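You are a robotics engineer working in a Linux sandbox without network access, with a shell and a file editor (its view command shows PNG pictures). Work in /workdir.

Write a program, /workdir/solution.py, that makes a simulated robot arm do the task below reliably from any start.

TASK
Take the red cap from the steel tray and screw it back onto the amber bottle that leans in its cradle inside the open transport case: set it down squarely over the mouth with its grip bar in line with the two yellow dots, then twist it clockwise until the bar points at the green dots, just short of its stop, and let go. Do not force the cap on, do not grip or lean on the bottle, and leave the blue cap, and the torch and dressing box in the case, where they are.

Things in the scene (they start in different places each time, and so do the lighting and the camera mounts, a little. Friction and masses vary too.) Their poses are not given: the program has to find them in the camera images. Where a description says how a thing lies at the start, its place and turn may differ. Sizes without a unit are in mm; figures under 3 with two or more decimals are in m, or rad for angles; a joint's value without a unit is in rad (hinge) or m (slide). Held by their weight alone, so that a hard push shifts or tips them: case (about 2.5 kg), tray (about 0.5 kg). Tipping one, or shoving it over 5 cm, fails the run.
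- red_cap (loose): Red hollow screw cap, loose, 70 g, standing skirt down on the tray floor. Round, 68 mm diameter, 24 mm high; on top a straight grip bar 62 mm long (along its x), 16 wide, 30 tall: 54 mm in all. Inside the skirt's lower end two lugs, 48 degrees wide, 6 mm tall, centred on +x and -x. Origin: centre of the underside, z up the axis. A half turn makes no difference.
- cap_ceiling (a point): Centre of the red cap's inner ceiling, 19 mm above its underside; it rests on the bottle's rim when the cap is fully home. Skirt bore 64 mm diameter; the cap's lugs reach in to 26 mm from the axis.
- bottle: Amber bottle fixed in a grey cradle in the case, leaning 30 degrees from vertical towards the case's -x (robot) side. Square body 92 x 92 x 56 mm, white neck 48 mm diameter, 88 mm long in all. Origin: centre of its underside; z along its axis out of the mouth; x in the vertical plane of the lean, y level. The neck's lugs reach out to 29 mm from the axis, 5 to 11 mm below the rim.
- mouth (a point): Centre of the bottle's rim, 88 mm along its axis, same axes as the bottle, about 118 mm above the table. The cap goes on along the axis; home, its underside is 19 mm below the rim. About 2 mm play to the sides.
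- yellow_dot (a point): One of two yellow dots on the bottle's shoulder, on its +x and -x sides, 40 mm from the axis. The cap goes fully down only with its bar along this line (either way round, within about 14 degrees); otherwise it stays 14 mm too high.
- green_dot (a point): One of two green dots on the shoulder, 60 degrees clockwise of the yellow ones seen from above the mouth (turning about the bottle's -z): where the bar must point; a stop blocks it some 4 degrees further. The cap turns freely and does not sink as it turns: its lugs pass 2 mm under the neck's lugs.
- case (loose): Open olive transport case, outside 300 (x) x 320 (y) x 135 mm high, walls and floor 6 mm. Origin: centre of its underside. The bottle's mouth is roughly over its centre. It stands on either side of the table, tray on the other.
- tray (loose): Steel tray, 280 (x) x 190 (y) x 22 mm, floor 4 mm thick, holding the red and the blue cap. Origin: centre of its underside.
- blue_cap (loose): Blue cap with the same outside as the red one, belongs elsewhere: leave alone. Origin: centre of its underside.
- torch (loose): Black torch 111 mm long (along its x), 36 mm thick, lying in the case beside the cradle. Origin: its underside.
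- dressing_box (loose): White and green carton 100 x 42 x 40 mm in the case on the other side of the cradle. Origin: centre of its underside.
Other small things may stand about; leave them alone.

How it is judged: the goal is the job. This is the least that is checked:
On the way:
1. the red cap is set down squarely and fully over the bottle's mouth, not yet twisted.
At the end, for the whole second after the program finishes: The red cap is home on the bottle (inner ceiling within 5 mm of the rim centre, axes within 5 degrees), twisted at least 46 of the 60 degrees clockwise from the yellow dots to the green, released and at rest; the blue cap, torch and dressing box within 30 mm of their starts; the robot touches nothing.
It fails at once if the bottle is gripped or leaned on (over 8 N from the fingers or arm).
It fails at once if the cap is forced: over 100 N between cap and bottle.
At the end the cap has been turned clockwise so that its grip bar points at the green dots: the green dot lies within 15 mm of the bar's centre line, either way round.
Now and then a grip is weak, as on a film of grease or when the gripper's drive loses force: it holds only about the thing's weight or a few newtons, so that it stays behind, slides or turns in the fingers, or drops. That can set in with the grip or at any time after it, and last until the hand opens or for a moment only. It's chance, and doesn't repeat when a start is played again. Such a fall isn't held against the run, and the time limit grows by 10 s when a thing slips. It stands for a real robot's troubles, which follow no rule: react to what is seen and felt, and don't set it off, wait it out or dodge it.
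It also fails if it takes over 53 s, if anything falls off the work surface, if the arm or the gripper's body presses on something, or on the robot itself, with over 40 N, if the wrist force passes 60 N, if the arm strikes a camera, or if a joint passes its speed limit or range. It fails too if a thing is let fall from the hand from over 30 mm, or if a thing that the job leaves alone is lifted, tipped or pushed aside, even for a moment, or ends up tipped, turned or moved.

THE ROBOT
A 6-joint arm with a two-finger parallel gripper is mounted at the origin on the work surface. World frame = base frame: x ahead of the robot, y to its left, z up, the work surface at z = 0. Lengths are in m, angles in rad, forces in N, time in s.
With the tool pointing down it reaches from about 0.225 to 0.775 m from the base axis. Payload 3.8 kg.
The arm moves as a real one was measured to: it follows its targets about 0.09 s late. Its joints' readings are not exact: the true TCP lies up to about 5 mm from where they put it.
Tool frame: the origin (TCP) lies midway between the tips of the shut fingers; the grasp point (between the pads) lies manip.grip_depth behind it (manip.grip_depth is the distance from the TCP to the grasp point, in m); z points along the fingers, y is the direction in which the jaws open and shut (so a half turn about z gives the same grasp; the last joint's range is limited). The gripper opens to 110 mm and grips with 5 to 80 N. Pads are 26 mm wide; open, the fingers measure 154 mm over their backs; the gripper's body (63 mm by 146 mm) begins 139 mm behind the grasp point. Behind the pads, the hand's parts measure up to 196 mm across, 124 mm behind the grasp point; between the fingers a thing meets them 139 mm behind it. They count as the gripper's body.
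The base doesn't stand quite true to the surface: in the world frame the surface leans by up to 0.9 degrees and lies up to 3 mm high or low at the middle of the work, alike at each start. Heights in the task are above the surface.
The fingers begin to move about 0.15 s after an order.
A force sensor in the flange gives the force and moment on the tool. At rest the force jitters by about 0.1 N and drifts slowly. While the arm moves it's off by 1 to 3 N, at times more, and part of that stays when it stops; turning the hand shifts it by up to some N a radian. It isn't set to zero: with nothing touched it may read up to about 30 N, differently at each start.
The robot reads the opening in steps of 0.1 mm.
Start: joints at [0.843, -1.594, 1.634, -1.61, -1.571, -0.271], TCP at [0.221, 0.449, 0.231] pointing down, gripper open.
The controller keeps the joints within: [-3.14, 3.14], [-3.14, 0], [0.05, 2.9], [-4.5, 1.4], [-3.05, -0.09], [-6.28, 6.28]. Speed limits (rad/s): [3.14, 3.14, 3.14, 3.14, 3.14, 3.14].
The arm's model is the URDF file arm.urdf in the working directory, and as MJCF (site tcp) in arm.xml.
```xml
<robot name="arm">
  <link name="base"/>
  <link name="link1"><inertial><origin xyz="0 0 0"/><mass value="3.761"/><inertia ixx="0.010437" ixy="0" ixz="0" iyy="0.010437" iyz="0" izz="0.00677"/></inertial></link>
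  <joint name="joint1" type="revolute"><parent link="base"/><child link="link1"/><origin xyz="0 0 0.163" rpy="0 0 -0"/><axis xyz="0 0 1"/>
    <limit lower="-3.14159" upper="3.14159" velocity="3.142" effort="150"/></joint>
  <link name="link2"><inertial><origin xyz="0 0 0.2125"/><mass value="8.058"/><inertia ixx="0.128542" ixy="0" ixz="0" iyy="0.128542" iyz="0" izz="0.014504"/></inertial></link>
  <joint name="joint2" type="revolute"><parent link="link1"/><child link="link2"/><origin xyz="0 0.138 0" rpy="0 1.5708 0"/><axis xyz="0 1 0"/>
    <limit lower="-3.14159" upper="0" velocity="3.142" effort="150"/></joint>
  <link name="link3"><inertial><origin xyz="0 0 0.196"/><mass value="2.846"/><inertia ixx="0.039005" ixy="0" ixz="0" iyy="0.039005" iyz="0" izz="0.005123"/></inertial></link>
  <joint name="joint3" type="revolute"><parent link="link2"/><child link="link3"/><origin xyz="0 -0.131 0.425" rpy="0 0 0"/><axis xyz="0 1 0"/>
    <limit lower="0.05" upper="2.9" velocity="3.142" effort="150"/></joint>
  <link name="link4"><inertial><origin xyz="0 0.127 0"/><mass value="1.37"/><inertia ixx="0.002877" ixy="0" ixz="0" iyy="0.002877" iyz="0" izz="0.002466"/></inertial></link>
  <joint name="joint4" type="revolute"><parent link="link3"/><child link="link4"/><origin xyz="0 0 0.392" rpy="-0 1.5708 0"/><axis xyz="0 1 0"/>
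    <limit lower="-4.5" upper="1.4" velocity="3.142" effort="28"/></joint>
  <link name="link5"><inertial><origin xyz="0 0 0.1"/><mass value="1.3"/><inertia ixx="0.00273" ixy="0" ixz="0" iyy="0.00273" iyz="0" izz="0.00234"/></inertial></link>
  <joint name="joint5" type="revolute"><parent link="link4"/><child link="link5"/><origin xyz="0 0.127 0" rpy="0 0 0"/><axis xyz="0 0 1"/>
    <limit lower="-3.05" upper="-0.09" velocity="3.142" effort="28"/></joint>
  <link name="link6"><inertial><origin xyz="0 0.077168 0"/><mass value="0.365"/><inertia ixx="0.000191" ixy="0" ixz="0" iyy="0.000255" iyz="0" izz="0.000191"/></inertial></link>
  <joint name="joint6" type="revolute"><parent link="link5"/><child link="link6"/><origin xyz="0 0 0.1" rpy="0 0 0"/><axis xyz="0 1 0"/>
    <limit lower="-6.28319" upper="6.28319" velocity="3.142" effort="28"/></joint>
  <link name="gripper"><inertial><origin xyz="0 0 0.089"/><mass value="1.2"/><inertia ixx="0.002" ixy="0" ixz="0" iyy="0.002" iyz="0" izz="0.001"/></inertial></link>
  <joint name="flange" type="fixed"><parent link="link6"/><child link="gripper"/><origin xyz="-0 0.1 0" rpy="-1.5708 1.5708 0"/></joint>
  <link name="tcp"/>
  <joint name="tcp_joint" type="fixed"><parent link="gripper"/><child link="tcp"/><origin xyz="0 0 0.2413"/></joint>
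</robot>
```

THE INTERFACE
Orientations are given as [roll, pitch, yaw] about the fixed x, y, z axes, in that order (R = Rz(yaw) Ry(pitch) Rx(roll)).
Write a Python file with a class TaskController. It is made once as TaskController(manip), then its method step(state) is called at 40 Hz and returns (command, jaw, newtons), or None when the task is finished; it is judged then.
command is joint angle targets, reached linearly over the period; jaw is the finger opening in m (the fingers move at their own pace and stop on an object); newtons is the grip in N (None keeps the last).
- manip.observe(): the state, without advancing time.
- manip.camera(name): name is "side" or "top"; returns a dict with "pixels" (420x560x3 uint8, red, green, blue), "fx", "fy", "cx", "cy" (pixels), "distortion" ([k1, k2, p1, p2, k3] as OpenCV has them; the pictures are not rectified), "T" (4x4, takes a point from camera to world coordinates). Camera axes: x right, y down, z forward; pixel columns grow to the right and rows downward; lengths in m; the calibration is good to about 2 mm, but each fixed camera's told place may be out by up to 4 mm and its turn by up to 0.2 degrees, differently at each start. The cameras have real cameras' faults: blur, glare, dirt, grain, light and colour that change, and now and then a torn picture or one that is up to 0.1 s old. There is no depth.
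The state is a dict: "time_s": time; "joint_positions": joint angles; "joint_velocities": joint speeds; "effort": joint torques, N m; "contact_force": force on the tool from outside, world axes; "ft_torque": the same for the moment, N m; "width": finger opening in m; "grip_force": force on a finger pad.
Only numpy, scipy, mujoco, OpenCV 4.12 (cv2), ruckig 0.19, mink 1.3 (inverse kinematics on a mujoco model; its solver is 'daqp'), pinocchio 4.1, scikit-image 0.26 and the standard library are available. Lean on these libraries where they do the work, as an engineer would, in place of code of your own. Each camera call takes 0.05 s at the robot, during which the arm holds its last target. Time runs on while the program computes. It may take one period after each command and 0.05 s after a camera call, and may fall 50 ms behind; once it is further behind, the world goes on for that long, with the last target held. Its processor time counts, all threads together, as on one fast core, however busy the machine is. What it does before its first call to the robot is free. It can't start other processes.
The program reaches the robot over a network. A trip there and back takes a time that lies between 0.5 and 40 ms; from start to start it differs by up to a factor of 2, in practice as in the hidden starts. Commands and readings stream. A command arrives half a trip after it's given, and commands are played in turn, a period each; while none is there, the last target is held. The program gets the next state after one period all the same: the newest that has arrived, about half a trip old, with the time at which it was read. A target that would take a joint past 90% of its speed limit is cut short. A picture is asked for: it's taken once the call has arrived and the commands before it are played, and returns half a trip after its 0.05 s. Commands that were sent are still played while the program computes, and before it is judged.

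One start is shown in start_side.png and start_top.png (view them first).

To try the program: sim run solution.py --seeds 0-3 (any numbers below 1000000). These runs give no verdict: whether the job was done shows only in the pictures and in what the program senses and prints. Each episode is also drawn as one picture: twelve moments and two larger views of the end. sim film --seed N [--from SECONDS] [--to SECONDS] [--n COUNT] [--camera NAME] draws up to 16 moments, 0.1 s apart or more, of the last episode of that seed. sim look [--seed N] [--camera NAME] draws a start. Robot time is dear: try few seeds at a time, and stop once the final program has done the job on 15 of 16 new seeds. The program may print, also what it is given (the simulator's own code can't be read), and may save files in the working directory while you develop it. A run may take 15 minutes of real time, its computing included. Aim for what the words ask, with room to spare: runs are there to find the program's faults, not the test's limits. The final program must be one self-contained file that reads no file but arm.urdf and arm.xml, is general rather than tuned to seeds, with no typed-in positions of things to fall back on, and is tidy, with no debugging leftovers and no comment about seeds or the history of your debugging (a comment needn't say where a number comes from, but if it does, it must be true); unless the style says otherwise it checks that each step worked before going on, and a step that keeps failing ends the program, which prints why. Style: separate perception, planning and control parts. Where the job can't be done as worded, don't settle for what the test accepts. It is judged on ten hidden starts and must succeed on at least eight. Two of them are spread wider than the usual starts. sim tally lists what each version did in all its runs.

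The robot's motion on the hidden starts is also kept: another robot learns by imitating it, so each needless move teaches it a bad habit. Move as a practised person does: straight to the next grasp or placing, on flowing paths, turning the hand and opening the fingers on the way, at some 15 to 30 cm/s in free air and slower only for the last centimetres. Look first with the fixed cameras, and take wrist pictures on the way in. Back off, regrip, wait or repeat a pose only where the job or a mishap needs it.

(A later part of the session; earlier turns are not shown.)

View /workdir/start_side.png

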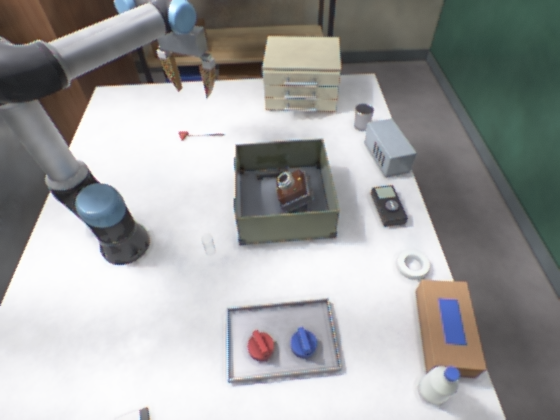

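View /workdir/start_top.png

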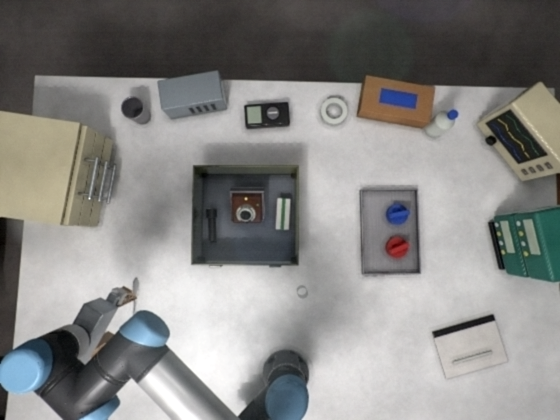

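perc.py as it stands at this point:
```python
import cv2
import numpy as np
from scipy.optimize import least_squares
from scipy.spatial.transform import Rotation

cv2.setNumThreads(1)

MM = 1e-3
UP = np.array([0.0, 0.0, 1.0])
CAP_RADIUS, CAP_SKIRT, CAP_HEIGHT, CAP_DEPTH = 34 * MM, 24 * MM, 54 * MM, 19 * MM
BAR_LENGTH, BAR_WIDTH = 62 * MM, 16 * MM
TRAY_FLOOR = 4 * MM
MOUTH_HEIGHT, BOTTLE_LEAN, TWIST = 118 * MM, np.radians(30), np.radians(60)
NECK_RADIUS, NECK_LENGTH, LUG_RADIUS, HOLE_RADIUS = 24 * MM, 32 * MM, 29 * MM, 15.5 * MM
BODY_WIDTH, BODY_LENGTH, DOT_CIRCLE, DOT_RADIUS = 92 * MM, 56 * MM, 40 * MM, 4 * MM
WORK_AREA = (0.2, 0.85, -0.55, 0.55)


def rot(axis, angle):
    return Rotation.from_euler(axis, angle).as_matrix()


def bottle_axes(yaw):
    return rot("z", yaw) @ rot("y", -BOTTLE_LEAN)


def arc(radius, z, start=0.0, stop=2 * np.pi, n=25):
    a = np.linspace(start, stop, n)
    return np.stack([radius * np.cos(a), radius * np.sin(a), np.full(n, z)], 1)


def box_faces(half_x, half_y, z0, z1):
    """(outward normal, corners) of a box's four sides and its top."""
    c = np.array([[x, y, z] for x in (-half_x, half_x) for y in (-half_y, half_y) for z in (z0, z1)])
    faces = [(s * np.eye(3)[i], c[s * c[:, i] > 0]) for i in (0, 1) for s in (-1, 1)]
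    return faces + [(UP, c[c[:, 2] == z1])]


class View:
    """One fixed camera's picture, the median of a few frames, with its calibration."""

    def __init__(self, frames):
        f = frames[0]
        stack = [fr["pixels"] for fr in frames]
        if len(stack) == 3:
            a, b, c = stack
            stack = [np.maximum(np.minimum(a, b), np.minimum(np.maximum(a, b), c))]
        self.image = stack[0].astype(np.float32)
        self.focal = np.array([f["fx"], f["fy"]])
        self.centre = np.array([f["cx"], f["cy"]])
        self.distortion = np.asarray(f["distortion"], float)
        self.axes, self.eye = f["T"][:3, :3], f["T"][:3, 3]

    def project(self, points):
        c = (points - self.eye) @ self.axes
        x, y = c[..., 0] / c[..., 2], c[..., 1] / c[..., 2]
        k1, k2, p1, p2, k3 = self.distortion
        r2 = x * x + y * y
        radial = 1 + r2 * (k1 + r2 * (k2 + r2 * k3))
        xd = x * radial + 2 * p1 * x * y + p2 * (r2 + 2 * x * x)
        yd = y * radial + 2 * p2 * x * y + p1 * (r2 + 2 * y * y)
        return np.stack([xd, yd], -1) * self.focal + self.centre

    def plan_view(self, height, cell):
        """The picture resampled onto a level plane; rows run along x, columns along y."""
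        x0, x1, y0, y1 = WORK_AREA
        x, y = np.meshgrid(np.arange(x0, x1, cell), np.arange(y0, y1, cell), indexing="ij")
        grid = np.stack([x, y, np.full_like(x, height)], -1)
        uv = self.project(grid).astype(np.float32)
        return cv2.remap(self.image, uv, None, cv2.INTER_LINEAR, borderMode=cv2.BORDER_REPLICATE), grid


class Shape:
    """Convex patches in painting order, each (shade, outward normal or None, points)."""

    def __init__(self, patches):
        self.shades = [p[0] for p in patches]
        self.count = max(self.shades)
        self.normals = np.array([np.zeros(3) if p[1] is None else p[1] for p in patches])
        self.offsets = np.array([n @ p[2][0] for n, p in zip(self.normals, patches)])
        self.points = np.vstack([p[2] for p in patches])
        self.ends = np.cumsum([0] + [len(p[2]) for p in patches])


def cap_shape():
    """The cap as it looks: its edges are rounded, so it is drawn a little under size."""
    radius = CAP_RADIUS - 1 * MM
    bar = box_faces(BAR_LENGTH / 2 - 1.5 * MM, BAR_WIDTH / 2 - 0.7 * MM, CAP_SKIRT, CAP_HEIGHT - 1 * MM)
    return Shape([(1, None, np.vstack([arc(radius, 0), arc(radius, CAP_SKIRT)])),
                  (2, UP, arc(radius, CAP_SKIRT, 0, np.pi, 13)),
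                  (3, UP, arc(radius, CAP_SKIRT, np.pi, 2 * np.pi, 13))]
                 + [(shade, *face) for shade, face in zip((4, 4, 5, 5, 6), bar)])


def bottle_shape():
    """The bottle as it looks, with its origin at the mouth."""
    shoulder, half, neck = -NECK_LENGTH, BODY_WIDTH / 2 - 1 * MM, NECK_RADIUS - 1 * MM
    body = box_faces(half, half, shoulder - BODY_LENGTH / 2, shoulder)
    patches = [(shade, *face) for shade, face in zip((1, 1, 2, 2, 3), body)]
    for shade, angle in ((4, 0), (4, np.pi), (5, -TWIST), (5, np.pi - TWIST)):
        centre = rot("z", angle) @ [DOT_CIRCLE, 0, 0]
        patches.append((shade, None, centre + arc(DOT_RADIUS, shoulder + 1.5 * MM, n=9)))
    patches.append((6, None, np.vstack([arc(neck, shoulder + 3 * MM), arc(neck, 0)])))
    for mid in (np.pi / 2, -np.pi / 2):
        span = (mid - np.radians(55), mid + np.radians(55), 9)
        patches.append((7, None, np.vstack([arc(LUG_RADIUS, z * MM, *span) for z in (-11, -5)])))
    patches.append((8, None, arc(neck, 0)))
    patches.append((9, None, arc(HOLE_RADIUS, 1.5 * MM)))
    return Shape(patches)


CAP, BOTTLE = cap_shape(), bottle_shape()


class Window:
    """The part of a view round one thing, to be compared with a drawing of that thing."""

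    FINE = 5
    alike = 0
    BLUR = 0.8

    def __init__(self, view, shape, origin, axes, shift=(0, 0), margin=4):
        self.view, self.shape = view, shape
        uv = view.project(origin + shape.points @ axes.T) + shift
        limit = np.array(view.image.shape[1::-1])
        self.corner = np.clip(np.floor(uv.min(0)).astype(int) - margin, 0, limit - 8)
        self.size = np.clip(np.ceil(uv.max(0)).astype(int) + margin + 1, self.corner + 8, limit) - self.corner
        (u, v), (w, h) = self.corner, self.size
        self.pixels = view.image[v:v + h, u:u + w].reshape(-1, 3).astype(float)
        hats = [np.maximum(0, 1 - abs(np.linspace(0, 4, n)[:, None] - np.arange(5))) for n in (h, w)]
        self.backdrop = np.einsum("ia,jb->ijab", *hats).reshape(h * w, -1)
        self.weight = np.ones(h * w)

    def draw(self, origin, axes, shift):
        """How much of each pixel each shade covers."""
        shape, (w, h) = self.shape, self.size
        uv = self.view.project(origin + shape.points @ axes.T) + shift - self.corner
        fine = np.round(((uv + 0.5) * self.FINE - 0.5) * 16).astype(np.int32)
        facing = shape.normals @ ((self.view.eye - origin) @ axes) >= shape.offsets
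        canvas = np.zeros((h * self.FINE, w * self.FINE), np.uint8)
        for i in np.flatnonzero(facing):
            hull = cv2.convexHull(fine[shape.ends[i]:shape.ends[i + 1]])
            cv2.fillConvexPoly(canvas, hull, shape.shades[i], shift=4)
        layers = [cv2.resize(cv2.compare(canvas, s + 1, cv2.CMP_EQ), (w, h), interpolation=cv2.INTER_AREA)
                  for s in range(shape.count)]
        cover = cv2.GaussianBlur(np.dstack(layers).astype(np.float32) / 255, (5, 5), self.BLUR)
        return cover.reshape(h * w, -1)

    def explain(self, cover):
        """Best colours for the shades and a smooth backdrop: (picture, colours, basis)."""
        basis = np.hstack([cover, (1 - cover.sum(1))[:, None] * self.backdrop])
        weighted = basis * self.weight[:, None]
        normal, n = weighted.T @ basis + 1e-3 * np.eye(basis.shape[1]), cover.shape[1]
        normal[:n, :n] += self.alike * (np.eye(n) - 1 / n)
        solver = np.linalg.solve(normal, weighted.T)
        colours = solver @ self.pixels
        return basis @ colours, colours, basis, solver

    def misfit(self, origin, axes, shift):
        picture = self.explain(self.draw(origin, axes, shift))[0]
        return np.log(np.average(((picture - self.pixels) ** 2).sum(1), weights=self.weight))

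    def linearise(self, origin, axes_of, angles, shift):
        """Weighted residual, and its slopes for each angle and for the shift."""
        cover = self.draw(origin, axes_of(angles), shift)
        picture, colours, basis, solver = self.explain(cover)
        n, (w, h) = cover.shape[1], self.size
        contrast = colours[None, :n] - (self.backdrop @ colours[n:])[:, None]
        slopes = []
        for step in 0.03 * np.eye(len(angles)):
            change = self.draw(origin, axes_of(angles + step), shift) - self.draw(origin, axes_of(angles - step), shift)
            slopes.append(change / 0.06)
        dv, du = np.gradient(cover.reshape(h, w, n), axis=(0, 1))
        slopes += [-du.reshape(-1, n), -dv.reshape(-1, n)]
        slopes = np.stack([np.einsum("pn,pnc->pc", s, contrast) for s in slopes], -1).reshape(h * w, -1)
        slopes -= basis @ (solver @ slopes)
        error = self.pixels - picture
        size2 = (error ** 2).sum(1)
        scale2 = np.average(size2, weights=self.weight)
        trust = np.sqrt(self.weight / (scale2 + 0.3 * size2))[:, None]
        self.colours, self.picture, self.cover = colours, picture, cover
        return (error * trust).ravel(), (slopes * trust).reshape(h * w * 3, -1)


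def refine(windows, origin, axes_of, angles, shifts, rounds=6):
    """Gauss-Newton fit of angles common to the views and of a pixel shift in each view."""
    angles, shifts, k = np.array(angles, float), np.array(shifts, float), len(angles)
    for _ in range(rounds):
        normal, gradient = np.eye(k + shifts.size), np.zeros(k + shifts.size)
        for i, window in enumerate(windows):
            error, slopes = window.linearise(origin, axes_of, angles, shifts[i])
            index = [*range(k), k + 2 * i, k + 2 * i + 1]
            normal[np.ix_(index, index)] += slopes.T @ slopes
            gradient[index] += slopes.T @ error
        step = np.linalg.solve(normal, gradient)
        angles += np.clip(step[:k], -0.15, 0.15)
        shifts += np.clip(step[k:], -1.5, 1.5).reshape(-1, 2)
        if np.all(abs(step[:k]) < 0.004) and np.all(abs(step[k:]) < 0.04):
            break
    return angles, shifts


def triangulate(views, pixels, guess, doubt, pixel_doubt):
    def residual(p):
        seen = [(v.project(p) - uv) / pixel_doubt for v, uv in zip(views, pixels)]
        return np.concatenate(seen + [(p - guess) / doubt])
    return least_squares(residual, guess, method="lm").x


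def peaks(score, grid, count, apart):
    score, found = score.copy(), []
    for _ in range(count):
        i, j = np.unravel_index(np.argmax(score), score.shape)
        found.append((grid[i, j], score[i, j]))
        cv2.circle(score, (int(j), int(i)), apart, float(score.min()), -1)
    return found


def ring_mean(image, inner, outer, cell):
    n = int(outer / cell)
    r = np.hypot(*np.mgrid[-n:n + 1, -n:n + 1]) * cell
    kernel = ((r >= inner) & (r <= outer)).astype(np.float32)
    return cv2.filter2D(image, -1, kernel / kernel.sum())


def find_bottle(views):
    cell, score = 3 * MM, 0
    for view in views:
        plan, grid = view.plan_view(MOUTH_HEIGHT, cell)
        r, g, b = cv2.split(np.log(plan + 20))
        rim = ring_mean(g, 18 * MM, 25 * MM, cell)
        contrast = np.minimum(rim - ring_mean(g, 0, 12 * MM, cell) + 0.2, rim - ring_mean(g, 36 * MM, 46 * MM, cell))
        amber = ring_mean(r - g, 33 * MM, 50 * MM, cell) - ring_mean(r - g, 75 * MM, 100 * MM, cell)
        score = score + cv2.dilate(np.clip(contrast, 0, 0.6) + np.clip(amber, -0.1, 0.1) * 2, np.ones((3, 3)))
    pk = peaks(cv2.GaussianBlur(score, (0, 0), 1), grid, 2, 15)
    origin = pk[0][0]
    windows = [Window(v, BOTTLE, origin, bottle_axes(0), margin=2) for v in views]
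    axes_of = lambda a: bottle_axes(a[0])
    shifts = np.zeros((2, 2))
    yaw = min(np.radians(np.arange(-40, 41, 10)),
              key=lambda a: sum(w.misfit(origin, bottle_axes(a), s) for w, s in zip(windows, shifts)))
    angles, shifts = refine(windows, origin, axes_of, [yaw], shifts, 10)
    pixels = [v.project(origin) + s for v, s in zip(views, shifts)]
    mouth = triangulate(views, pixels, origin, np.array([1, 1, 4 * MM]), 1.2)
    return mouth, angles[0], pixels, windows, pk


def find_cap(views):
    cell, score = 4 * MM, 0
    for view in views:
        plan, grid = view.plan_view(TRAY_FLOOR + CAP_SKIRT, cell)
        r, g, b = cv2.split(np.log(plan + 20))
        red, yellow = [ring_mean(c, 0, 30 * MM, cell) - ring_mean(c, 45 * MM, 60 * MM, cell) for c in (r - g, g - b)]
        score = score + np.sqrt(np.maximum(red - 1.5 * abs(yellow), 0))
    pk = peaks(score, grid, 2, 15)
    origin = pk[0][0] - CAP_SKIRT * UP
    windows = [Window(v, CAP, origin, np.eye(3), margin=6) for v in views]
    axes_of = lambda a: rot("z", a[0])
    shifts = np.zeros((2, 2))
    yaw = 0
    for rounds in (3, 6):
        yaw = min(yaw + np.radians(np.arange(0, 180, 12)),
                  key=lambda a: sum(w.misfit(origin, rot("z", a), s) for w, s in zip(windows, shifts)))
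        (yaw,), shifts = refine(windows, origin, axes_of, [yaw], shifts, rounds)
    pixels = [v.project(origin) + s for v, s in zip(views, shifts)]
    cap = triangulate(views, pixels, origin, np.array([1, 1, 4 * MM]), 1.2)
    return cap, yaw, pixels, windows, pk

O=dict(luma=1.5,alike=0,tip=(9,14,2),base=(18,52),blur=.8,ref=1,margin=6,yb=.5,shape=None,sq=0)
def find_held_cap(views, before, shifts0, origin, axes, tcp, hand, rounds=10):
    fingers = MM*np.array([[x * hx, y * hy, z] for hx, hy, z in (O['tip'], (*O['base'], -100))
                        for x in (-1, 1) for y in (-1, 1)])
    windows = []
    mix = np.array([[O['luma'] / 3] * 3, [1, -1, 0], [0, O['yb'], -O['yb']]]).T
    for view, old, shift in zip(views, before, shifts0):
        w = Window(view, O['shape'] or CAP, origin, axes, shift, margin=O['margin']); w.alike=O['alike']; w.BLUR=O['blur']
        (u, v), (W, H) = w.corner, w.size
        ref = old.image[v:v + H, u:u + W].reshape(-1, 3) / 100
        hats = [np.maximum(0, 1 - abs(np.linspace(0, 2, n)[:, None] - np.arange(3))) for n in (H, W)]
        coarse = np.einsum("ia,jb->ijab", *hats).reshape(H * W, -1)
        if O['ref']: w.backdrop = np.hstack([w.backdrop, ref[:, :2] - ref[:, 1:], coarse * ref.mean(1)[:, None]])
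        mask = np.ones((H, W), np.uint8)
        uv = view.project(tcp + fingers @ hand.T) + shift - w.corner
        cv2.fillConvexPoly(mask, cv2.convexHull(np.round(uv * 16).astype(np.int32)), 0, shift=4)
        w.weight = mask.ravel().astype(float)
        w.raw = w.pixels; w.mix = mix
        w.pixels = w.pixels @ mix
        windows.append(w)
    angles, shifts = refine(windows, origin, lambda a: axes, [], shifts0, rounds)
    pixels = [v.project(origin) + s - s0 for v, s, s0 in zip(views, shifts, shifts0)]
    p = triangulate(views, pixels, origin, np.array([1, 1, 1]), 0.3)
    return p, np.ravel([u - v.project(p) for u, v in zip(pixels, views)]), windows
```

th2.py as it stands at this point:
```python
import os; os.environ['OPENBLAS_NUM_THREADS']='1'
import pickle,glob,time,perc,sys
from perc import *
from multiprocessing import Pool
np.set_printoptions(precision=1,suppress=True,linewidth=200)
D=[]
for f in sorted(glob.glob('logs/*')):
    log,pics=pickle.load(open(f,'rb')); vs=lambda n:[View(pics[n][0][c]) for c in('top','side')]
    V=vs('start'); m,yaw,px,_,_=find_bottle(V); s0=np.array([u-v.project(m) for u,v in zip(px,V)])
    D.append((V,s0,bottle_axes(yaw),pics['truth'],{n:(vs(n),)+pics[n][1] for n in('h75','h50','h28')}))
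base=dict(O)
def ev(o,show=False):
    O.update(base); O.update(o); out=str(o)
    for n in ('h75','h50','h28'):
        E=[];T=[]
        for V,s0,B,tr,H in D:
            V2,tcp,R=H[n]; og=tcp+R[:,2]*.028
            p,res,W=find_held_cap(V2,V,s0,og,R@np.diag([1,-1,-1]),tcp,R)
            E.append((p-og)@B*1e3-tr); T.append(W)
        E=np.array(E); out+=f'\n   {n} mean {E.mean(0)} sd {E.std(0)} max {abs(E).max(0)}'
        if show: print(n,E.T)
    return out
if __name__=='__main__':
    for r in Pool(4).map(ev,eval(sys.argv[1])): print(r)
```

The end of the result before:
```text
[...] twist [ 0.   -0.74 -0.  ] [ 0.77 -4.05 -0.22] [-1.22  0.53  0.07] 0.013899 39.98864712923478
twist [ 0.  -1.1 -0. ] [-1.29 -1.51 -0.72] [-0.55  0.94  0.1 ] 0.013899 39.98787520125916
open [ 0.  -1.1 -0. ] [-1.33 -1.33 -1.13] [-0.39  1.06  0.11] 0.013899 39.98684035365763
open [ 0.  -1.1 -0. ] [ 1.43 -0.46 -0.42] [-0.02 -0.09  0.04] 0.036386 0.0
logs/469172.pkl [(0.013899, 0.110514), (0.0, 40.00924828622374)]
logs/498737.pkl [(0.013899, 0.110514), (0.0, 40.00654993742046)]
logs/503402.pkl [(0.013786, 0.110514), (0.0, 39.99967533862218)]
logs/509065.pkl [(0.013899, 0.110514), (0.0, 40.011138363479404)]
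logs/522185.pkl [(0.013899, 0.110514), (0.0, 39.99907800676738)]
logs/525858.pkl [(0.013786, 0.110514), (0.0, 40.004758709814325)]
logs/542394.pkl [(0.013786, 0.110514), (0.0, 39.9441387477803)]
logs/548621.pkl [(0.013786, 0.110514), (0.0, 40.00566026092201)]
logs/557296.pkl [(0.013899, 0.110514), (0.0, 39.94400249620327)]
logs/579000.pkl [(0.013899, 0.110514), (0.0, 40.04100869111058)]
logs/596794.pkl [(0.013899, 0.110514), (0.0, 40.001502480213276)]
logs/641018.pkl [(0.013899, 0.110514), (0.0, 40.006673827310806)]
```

```bash
cd /workdir; cat > th3.py <<'E'
from th2 import *
O.update(eval(sys.argv[1])); n=sys.argv[2]
def tile(w):
    W,H=w.size; I=np.linalg.inv(w.mix)
    a=np.hstack([(w.raw*(.6+.4*w.weight[:,None])).reshape(H,W,3),(w.picture@I*w.weight[:,None]).reshape(H,W,3)])[...,::-1]
    a=np.clip(a/np.percentile(a,99.5),0,1)**.7*255
    return cv2.resize(a,(440,220),interpolation=cv2.INTER_CUBIC).clip(0,255).astype(np.uint8)
R_=[]
for V,s0,B,tr,H in D:
    V2,tcp,R=H[n]; og=tcp+R[:,2]*.028
    p,res,W=find_held_cap(V2,V,s0,og,R@np.diag([1,-1,-1]),tcp,R)
    print((p-og)@B*1e3-tr,res,tr); R_.append(np.hstack([tile(w) for w in W]))
cv2.imwrite('h.png',np.vstack([np.hstack(R_[i:i+2]) for i in range(0,len(R_),2)]))
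E
python th3.py "dict(alike=10,luma=.5)" h75
```

View /workdir/h.png

```text
[1.  0.3 0.2] [-0. -0. -0.  0.] [0.9 0.3 0.6]
[ 1.2  1.2 -1.2] [ 0.   0.1  0.1 -0. ] [ 6.7 -0.5  1.8]
[1.  1.1 6.9] [ 0.1 -1.1 -0.9  0. ] [ 5.6 -3.8 -4.9]
[-0.8  1.5 -0. ] [ 0.  0.  0. -0.] [-1.5 -3.7  3.8]
[1.6 0.4 1.3] [-0.  -0.1 -0.1  0. ] [-5.3 -0.5 -4.6]
[2.  0.7 2.3] [-0. -0. -0.  0.] [-9.  -2.2 -6.1]
[1.5 0.9 0.7] [ 0.  0.  0. -0.] [-5.5  0.2 -6.8]
[ 2.5 -0.3  2.6] [-0.  0.  0. -0.] [ 2.9 -3.  -4.2]
[0.7 0.6 0.1] [-0.   0.1  0.1 -0. ] [ 5.1 -2.8  6. ]
[ 1.2  1.1 -0.8] [ 0.  -0.3 -0.2  0. ] [-6.3 -2.7 -3.1]
[ 0.1  1.5 -2.2] [ 0.  -0.2 -0.3  0. ] [ 3.6 -7.   4.1]
[0.8 0.8 1. ] [-0.   0.2  0.2 -0. ] [ 2.6 -5.5  5.6]
```

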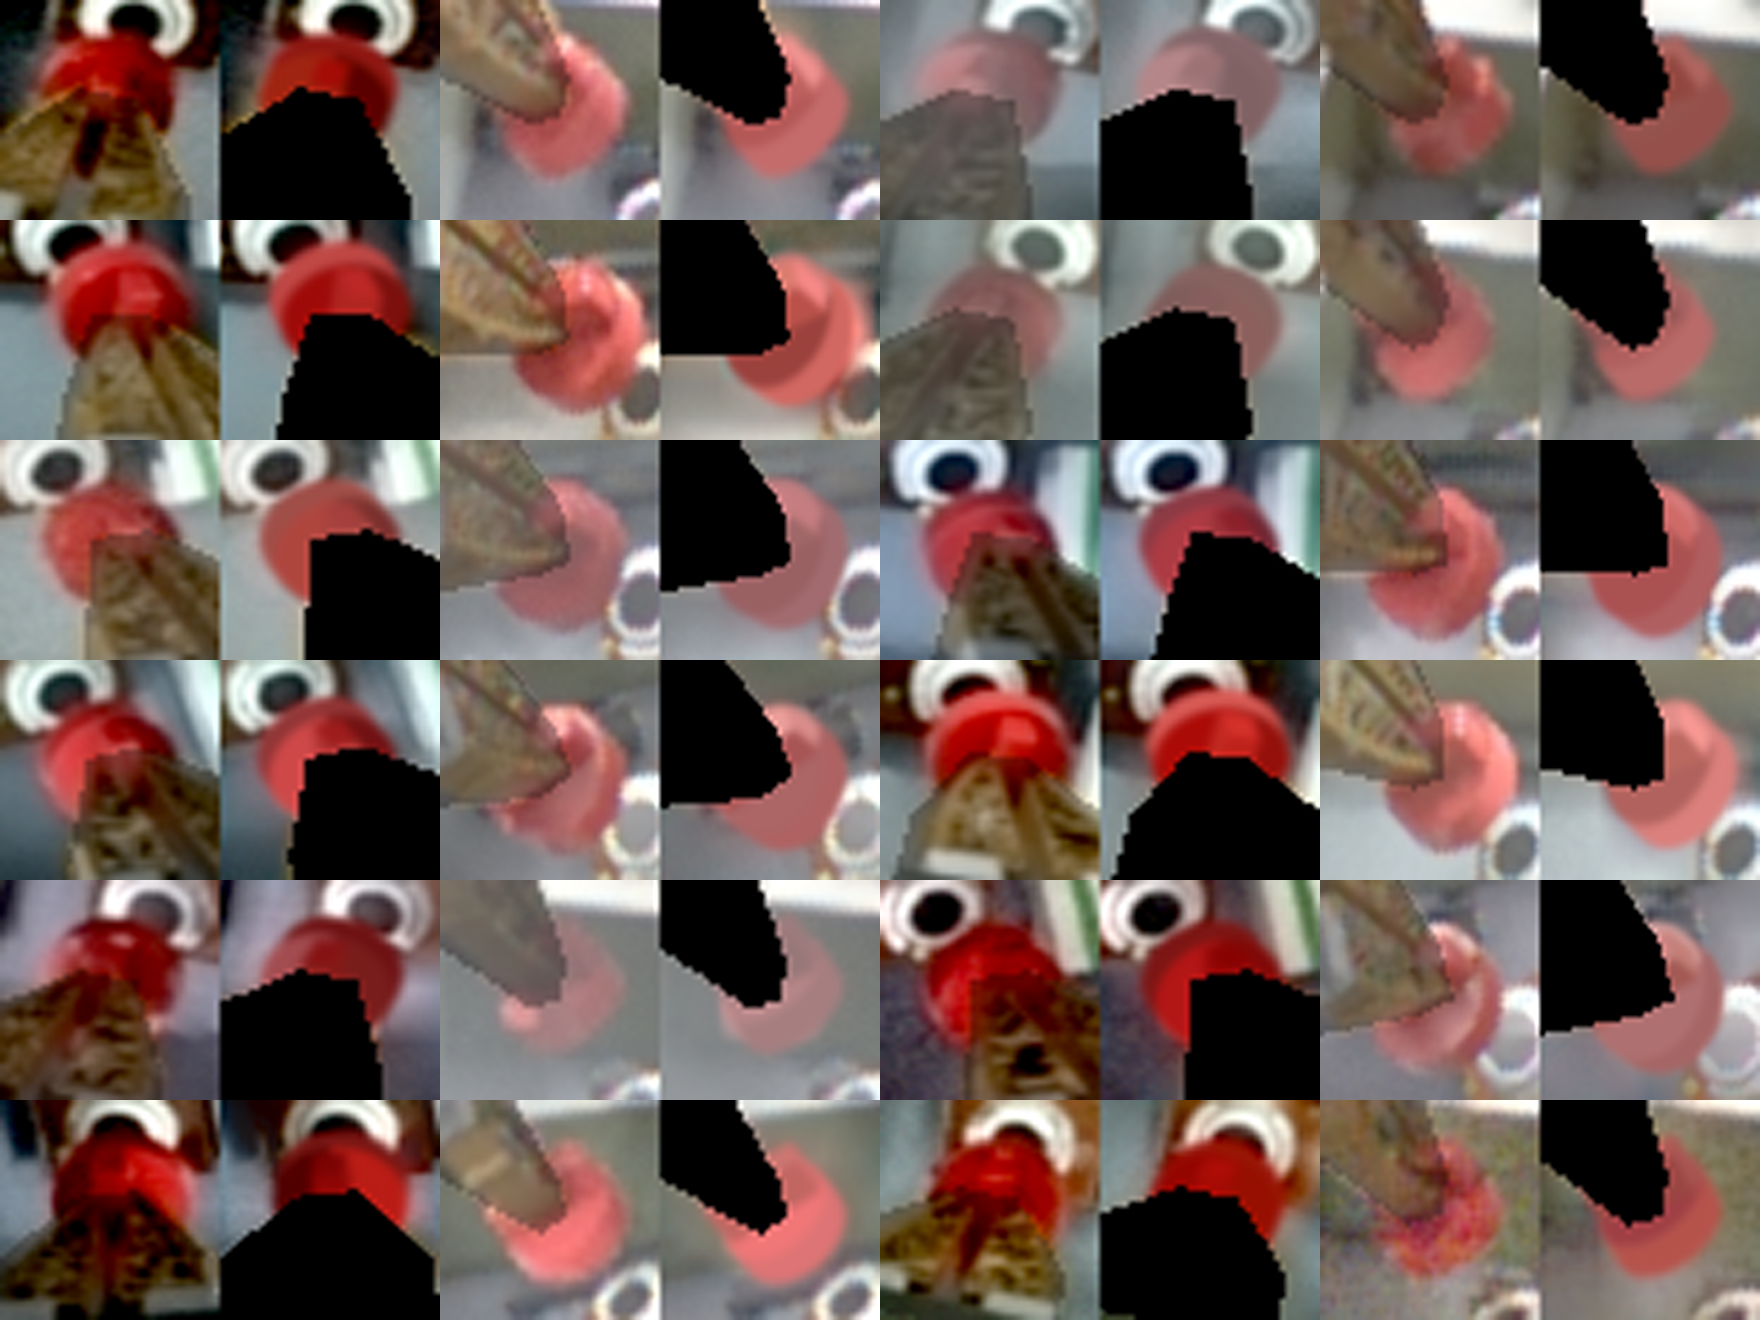

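```bash
cd /workdir; python - <<'E'
s=open('perc.py').read()
s=s.replace("""    angles, shifts = refine(windows, origin, lambda a: axes, [], shifts0, rounds)
""","""    shifts = shifts0
    if O['sq']:
        for w in windows: w.alike = O['sq']
        angles, shifts = refine(windows, origin, lambda a: axes, [], shifts, 4)
        for w in windows: w.alike = O['alike']
    angles, shifts = refine(windows, origin, lambda a: axes, [], shifts, rounds)
""").replace("O['shape'] or CAP","shp(*O['shape']) if O['shape'] else CAP")
s+='''
def shp(r,one=0,z0=0):
    radius=r*MM
    bar = box_faces(BAR_LENGTH / 2 - 1 * MM, BAR_WIDTH / 2 - 0.5 * MM, CAP_SKIRT, CAP_HEIGHT - 1 * MM)
    L={0:(1,2,3,4,4,5,5,6),1:(1,2,2,1,1,1,1,2),2:(1,1,1,1,1,1,1,2),3:(1,2,2,3,3,3,3,4)}[one]
    return Shape([(L[0], None, np.vstack([arc(radius, z0*MM), arc(radius, CAP_SKIRT)])),
                  (L[1], UP, arc(radius, CAP_SKIRT, 0, np.pi, 13)),
                  (L[2], UP, arc(radius, CAP_SKIRT, np.pi, 2 * np.pi, 13))]
                 + [(shade, *face) for shade, face in zip(L[3:], bar)])
'''
open('perc.py','w').write(s)
E
sed -i "s/for n in ('h75','h50','h28'):$/for n in ('h75','h50'):/" th2.py
python th2.py "[dict(alike=a,luma=l,sq=1000,shape=sh) for a in (10,60) for l in (.3,.7) for sh in ((33,0),(34,0),(34,2))]+[dict(alike=30,luma=.5,sq=1000,shape=(33.5,0),**k) for k in ({},dict(tip=(6,11,1),base=(16,48)),dict(blur=1.1),dict(yb=1),dict(yb=.1),dict(margin=9),dict(margin=4))]"
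```

```text
{'alike': 10, 'luma': 0.3, 'sq': 1000, 'shape': (33, 0)}
   h75 mean [1.1 0.9 0.5] sd [0.7 0.4 1.6] max [2.6 1.9 4.1]
   h50 mean [-0.2  1.2  2. ] sd [4.4 1.  2.7] max [14.3  3.6  8.6]
{'alike': 10, 'luma': 0.3, 'sq': 1000, 'shape': (34, 0)}
   h75 mean [0.8 0.9 1.1] sd [0.9 0.7 1.6] max [2.1 2.2 4. ]
   h50 mean [-0.5  1.2  2.6] sd [4.4 1.  2.8] max [14.6  3.4  9.6]
{'alike': 10, 'luma': 0.3, 'sq': 1000, 'shape': (34, 2)}
   h75 mean [-0.1  0.9  1.8] sd [1.2 1.7 2.5] max [2.7 4.  7.5]
   h50 mean [-1.1  1.3  2.6] sd [4.  1.  2.7] max [14.   3.4  9.8]
{'alike': 10, 'luma': 0.7, 'sq': 1000, 'shape': (33, 0)}
   h75 mean [1.  0.8 1. ] sd [0.9 0.6 2.3] max [2.3 1.8 7.1]
   h50 mean [-0.1  1.   2.2] sd [4.3 1.  2.1] max [14.1  3.5  6.1]
{'alike': 10, 'luma': 0.7, 'sq': 1000, 'shape': (34, 0)}
   h75 mean [0.6 0.7 1.2] sd [1.  0.7 1.7] max [1.9 2.3 4.3]
   h50 mean [0.7 0.8 1.9] sd [0.9 0.8 2.2] max [2.1 2.1 6.7]
{'alike': 10, 'luma': 0.7, 'sq': 1000, 'shape': (34, 2)}
   h75 mean [0.2 0.6 2.1] sd [1.3 1.4 2.2] max [2.4 3.7 7. ]
   h50 mean [-1.   1.3  3.1] sd [4.  0.8 2.5] max [13.9  2.7  9.1]
{'alike': 60, 'luma': 0.3, 'sq': 1000, 'shape': (33, 0)}
   h75 mean [0.7 0.9 0.9] sd [0.8 1.  1.5] max [2.5 2.8 3. ]
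   h50 mean [-0.4  1.3  2.2] sd [4.2 0.8 2.4] max [13.9  2.9  7.6]
{'alike': 60, 'luma': 0.3, 'sq': 1000, 'shape': (34, 0)}
   h75 mean [0.4 0.9 1.4] sd [0.9 0.8 1.5] max [2.  2.8 3.5]
   h50 mean [-0.8  1.2  2.7] sd [4.2 0.8 2.5] max [14.3  2.9  8.4]
{'alike': 60, 'luma': 0.3, 'sq': 1000, 'shape': (34, 2)}
   h75 mean [-0.2  0.9  1.8] sd [1.3 1.7 2.4] max [2.9 4.  7. ]
   h50 mean [-1.1  1.4  2.7] sd [4.1 1.  2.6] max [14.2  3.4  9.3]
{'alike': 60, 'luma': 0.7, 'sq': 1000, 'shape': (33, 0)}
   h75 mean [0.8 0.8 1.2] sd [1.  0.5 1.9] max [2.5 1.8 6.5]
   h50 mean [-0.2  1.1  2.6] sd [4.2 0.8 2.2] max [13.8  2.6  7.2]
{'alike': 60, 'luma': 0.7, 'sq': 1000, 'shape': (34, 0)}
   h75 mean [0.5 0.8 1.5] sd [1.  0.6 1.5] max [1.9 2.3 3.8]
   h50 mean [-0.7  1.   3. ] sd [4.  0.8 2.5] max [13.6  2.3  8.2]
{'alike': 60, 'luma': 0.7, 'sq': 1000, 'shape': (34, 2)}
   h75 mean [0.1 0.6 2.1] sd [1.3 1.4 2.1] max [2.6 3.6 6.5]
   h50 mean [-1.1  1.3  3.1] sd [4.  0.9 2.4] max [14.1  2.9  8.5]
{'alike': 30, 'luma': 0.5, 'sq': 1000, 'shape': (33.5, 0)}
   h75 mean [0.8 0.8 1.1] sd [0.9 0.5 1.5] max [2.2 1.7 4.1]
   h50 mean [-0.4  1.1  2.6] sd [4.2 0.9 2.4] max [14.2  2.5  7.4]
{'alike': 30, 'luma': 0.5, 'sq': 1000, 'shape': (33.5, 0), 'tip': (6, 11, 1), 'base': (16, 48)}
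   h75 mean [0.9 0.8 0.9] sd [0.9 0.5 1.4] max [2.4 1.7 3.3]
   h50 mean [-0.4  1.1  2.2] sd [4.5 1.2 2.1] max [15.1  4.2  6.2]
{'alike': 30, 'luma': 0.5, 'sq': 1000, 'shape': (33.5, 0), 'blur': 1.1}
   h75 mean [0.8 0.8 1.1] sd [0.9 0.5 1.6] max [2.3 1.7 4.5]
   h50 mean [-0.4  1.1  2.5] sd [4.2 0.8 2.6] max [14.2  2.3  7.7]
{'alike': 30, 'luma': 0.5, 'sq': 1000, 'shape': (33.5, 0), 'yb': 1}
   h75 mean [0.7 0.8 1.1] sd [0.9 0.5 1.5] max [2.2 1.8 4. ]
   h50 mean [-0.4  1.1  2.5] sd [4.3 0.9 2.4] max [14.3  2.9  7. ]
{'alike': 30, 'luma': 0.5, 'sq': 1000, 'shape': (33.5, 0), 'yb': 0.1}
   h75 mean [0.7 0.8 1.1] sd [0.9 0.5 1.5] max [2.2 1.8 4.1]
   h50 mean [-0.4  1.1  2.6] sd [4.2 0.8 2.4] max [14.2  2.5  7.4]
{'alike': 30, 'luma': 0.5, 'sq': 1000, 'shape': (33.5, 0), 'margin': 9}
   h75 mean [0.7 0.7 0.7] sd [0.8 0.6 1. ] max [2.2 1.9 2.3]
   h50 mean [0.8 0.8 1.3] sd [0.8 0.9 1.5] max [1.9 2.3 3.8]
{'alike': 30, 'luma': 0.5, 'sq': 1000, 'shape': (33.5, 0), 'margin': 4}
   h75 mean [-0.3  1.   3.3] sd [4.4 0.7 3.9] max [14.7  2.8 13.4]
   h50 mean [-0.3  1.2  4.5] sd [4.2 0.7 5. ] max [13.5  2.2 16. ]
```

```bash
cd /workdir; python th2.py "[dict(alike=a,luma=l,sq=sq,shape=(33.5,0),tip=(7,12,1),base=(17,50),margin=m) for m in (10,14) for a,sq in ((5,1000),(30,1000),(30,0)) for l in (.3,.7)]"
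```

```text
{'alike': 5, 'luma': 0.3, 'sq': 1000, 'shape': (33.5, 0), 'tip': (7, 12, 1), 'base': (17, 50), 'margin': 10}
   h75 mean [1.2 0.7 0.2] sd [0.6 0.7 1.2] max [2.5 2.  2.2]
   h50 mean [1.3 0.6 0.5] sd [0.9 0.9 1.6] max [2.8 2.4 3.1]
{'alike': 5, 'luma': 0.7, 'sq': 1000, 'shape': (33.5, 0), 'tip': (7, 12, 1), 'base': (17, 50), 'margin': 10}
   h75 mean [0.7 0.7 0.4] sd [0.9 0.6 1.2] max [2.1 1.7 2.5]
   h50 mean [0.9 0.6 0.8] sd [0.7 0.9 1.7] max [2.  2.2 4.1]
{'alike': 30, 'luma': 0.3, 'sq': 1000, 'shape': (33.5, 0), 'tip': (7, 12, 1), 'base': (17, 50), 'margin': 10}
   h75 mean [1.  0.7 0.5] sd [0.7 0.8 1. ] max [2.5 2.5 2. ]
   h50 mean [1.1 0.7 0.9] sd [0.9 1.  1.4] max [2.5 2.4 3.2]
{'alike': 30, 'luma': 0.7, 'sq': 1000, 'shape': (33.5, 0), 'tip': (7, 12, 1), 'base': (17, 50), 'margin': 10}
   h75 mean [0.7 0.7 0.7] sd [0.9 0.6 1. ] max [2.3 1.7 2.3]
   h50 mean [0.9 0.7 1.3] sd [0.7 1.  1.6] max [2.1 2.6 3.9]
{'alike': 30, 'luma': 0.3, 'sq': 0, 'shape': (33.5, 0), 'tip': (7, 12, 1), 'base': (17, 50), 'margin': 10}
   h75 mean [1.1 0.6 0.6] sd [0.6 0.8 1. ] max [2.4 2.3 2.1]
   h50 mean [1.2 0.7 1. ] sd [0.9 0.9 1.5] max [2.6 2.3 3.8]
{'alike': 30, 'luma': 0.7, 'sq': 0, 'shape': (33.5, 0), 'tip': (7, 12, 1), 'base': (17, 50), 'margin': 10}
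   h75 mean [0.8 0.7 0.7] sd [0.9 0.5 1.1] max [2.3 1.7 2.5]
   h50 mean [1.  0.7 1.3] sd [0.7 0.9 1.6] max [2.2 2.7 4.1]
{'alike': 5, 'luma': 0.3, 'sq': 1000, 'shape': (33.5, 0), 'tip': (7, 12, 1), 'base': (17, 50), 'margin': 14}
   h75 mean [1.4 0.4 0.3] sd [0.8 1.  1.2] max [3.  2.  2.3]
   h50 mean [1.6 0.3 0.3] sd [1.  0.9 1.6] max [3.6 1.7 2.8]
{'alike': 5, 'luma': 0.7, 'sq': 1000, 'shape': (33.5, 0), 'tip': (7, 12, 1), 'base': (17, 50), 'margin': 14}
   h75 mean [0.8 0.5 0.5] sd [0.9 0.6 1.1] max [2.4 1.3 2.4]
   h50 mean [1.3 0.2 0.8] sd [0.9 0.9 1.5] max [3.4 1.9 3.4]
{'alike': 30, 'luma': 0.3, 'sq': 1000, 'shape': (33.5, 0), 'tip': (7, 12, 1), 'base': (17, 50), 'margin': 14}
   h75 mean [1.1 0.5 0.6] sd [0.8 1.1 1.1] max [3.  2.3 2.1]
   h50 mean [1.4 0.4 0.8] sd [0.9 1.1 1.3] max [3.3 2.3 2.4]
{'alike': 30, 'luma': 0.7, 'sq': 1000, 'shape': (33.5, 0), 'tip': (7, 12, 1), 'base': (17, 50), 'margin': 14}
   h75 mean [0.8 0.5 0.8] sd [0.9 0.7 0.9] max [2.6 1.4 2.2]
   h50 mean [1.3 0.3 1.2] sd [0.8 1.  1.3] max [3.1 2.3 3.3]
{'alike': 30, 'luma': 0.3, 'sq': 0, 'shape': (33.5, 0), 'tip': (7, 12, 1), 'base': (17, 50), 'margin': 14}
   h75 mean [1.3 0.4 0.7] sd [0.7 1.  1. ] max [3.1 2.1 2.2]
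   h50 mean [1.5 0.3 0.8] sd [0.8 1.  1.4] max [3.4 2.  2.7]
{'alike': 30, 'luma': 0.7, 'sq': 0, 'shape': (33.5, 0), 'tip': (7, 12, 1), 'base': (17, 50), 'margin': 14}
   h75 mean [0.9 0.5 0.8] sd [0.9 0.6 1. ] max [2.6 1.3 2.3]
   h50 mean [1.4 0.3 1.2] sd [0.8 1.  1.4] max [3.1 2.5 3.6]
```

```bash
cd /workdir; cat > v4.py <<'E'
import pickle,glob
from perc import *
np.set_printoptions(precision=2,suppress=True,linewidth=200)
for f in sorted(glob.glob('logs/*')):
    log,pics=pickle.load(open(f,'rb')); B=bottle_axes(pics['est'][1]); h0=pics['est'][0]+B[:,2]*.028
    for k in range(11):
        L=[l for l in log if l['tag']=='ins%d'%k]
        if not L: break
        w=np.array([np.r_[l['contact_force']@B,l['ft_torque']@B] for l in L])
        i=np.argmax(w[:,2]-w[:6,2].mean()>2)
        d=w[-6:].mean(0)-w[i-10:i-2].mean(0); F,T=d[:3],d[3:]; d2=w[-6:].mean(0)-w[:6].mean(0)
        print(f,k,'pos',(L[-1]['mp']-h0)@B*1e3+pics['truth'],F,T,[np.array([-(T[1]+h*F[0])/F[2],(T[0]-h*F[1])/F[2]])*1e3 for h in (.27,)],d2[3:])
E
python v4.py
cat > th4.py <<'E'
from th2 import *
O.update(dict(alike=20,luma=.5,shape=(33.5,0),tip=(7,12,1),base=(17,50),margin=10))
for V,s0,B,tr,H in D:
    V2,tcp,R=H['h75']; og=tcp+R[:,2]*.028; A=R@np.diag([1,-1,-1])
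    p,res,W=find_held_cap(V2,V,s0,og,A,tcp,R)
    r=[];m=[]
    for w in W: w.shape=Shape([(1,None,np.zeros((1,3)))]); w.shape=shp(33.5); w.shape.points=w.shape.points-[0,0,.02]; w.shape.offsets=w.shape.offsets-w.shape.normals@[0,0,.02]
    c=p+A[:,2]*.02
    for a0 in (0,-.3,.3):
        a,s=refine(W,c,lambda a:A@rot('y',a[0]),[a0],s0,12); r.append(np.degrees(a[0]))
    for a0 in (-.3,-.15,0,.15,.3):
        a,s=refine(W,c,lambda a:A@rot('y',a0),[],s0,5); m.append(sum(w.misfit(c,A@rot('y',a0),x) for w,x in zip(W,s)))
    print(np.array(r)*np.sign(A[:,0]@B[:,0]),(np.array(m)-m[2])*100)
E
python th4.py
```

```text
logs/469172.pkl 0 pos [ -0.02   0.57 -20.03] [-1.2  -0.26 17.8 ] [-0.37  0.34  0.  ] [array([ -1.08, -16.8 ])] [-0.37  0.35  0.01]
logs/498737.pkl 0 pos [ -0.2    0.14 -19.88] [-0.46 -1.89 15.31] [-0.79  0.26  0.  ] [array([ -9.13, -18.34])] [-0.78  0.27  0.  ]
logs/503402.pkl 0 pos [ -0.55  -0.25 -19.9 ] [-0.15  3.05 16.03] [ 1.03 -0.03 -0.01] [array([ 4.13, 13.01])] [ 1.03 -0.03 -0.  ]
logs/509065.pkl 0 pos [ -0.15  -1.56 -19.91] [-1.27 -1.69 13.77] [-0.9   0.45  0.01] [array([ -7.67, -32.44])] [-0.9   0.45  0.01]
logs/522185.pkl 0 pos [  0.15   0.32 -19.84] [ 0.24  3.3  16.79] [ 1.22  0.09 -0.03] [array([-9.06, 19.68])] [ 1.22  0.09 -0.03]
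logs/525858.pkl 0 pos [ -0.36  -0.26 -19.82] [-1.61  2.87 16.82] [ 1.05  0.54 -0.05] [array([-6.34, 16.59])] [ 1.07  0.57 -0.04]
logs/542394.pkl 0 pos [  0.4   -0.14 -19.91] [-0.05  3.36 15.66] [1.01 0.   0.01] [array([0.85, 6.37])] [ 1.   -0.   -0.01]
logs/548621.pkl 0 pos [ -0.56   0.21 -19.93] [-1.64  2.13 14.65] [ 0.52  0.17 -0.01] [array([18.53, -3.97])] [ 0.5   0.17 -0.  ]
logs/557296.pkl 0 pos [  0.29  -1.43 -19.82] [-2.26 -1.54 15.61] [-0.82  0.61  0.01] [array([ -0.28, -25.85])] [-0.81  0.62  0.02]
logs/579000.pkl 0 pos [-3.52 -5.07 -5.4 ] [1.35 1.25 7.95] [ 0.55 -0.5   0.02] [array([16.87, 27.18])] [ 0.57 -0.59  0.05]
logs/579000.pkl 1 pos [-0.7  -5.28 -6.03] [ 0.58  0.15 10.85] [0.47 0.02 0.  ] [array([-16.45,  39.7 ])] [ 0.51  0.01 -0.01]
logs/579000.pkl 2 pos [-6.97 -5.25 -1.63] [-2.59  1.14 11.78] [0.54 0.67 0.03] [array([ 2.76, 19.62])] [0.54 0.67 0.03]
logs/579000.pkl 3 pos [-3.48 -1.24 -7.24] [3.83 0.68 1.93] [ 0.26 -1.45 -0.01] [array([215.71,  41.74])] [ 0.26 -1.45 -0.01]
logs/579000.pkl 4 pos [-3.43 -8.46 -5.34] [ 1.74  2.52 10.91] [ 1.21 -0.57  0.04] [array([ 9.01, 48.7 ])] [ 1.21 -0.57  0.04]
logs/579000.pkl 5 pos [ 2.02 -5.28 -6.09] [-1.65  0.19 11.89] [ 0.57  0.71 -0.01] [array([-22.21,  43.55])] [0.58 0.69 0.  ]
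logs/579000.pkl 6 pos [-10.12  -5.34  -1.18] [-4.1   2.15 12.93] [0.7  1.1  0.02] [array([0.99, 9.37])] [0.7  1.09 0.02]
logs/579000.pkl 7 pos [ -0.63  -2.09 -19.81] [-1.15  4.9  15.87] [ 1.59  0.53 -0.04] [array([-13.78,  16.78])] [ 1.53  0.55 -0.01]
logs/596794.pkl 0 pos [  0.35  -1.75 -19.9 ] [-0.82  0.28 13.28] [-0.05  0.31 -0.  ] [array([-6.56, -9.8 ])] [-0.05  0.31 -0.01]
logs/641018.pkl 0 pos [  0.13  -2.27 -19.92] [-1.99 -1.48 12.37] [-0.43  0.56  0.  ] [array([-2.13, -2.37])] [-0.31  0.58 -0.  ]
[ 0.4 -1.1  5.6] [36.6 10.3  0.   0.6  2.5]
[2.7 4.8 2.9] [16.2  5.5  0.  19.8 50.3]
[-1.3  0.2 -1.6] [13.8  5.3  0.  11.4 31.6]
[-0.  -1.2  1.2] [45.6 15.   0.  14.3 28.7]
[ 3.1  1.6 15.5] [46.3 13.9  0.  -7.4 -4.3]
[ 8.   6.3 11.3] [ 70.   28.3   0.  -13.3  -6.8]
[6.1 6.1 6.4] [70.  37.1  0.  -6.4 22.1]
[-1.4 -0.6 -1.7] [32.5 15.4  0.   4.7 32.7]
[3.1 3.8 3.9] [56.7 25.8  0.   2.3 10.1]
[1.3 0.8 2.2] [36.7  8.9  0.   4.4 23.3]
[1.5 2.7 1.6] [32.2  4.6  0.  37.4 82. ]
[1.2 2.4 2. ] [18.4  3.8  0.  11.7 34.6]
```

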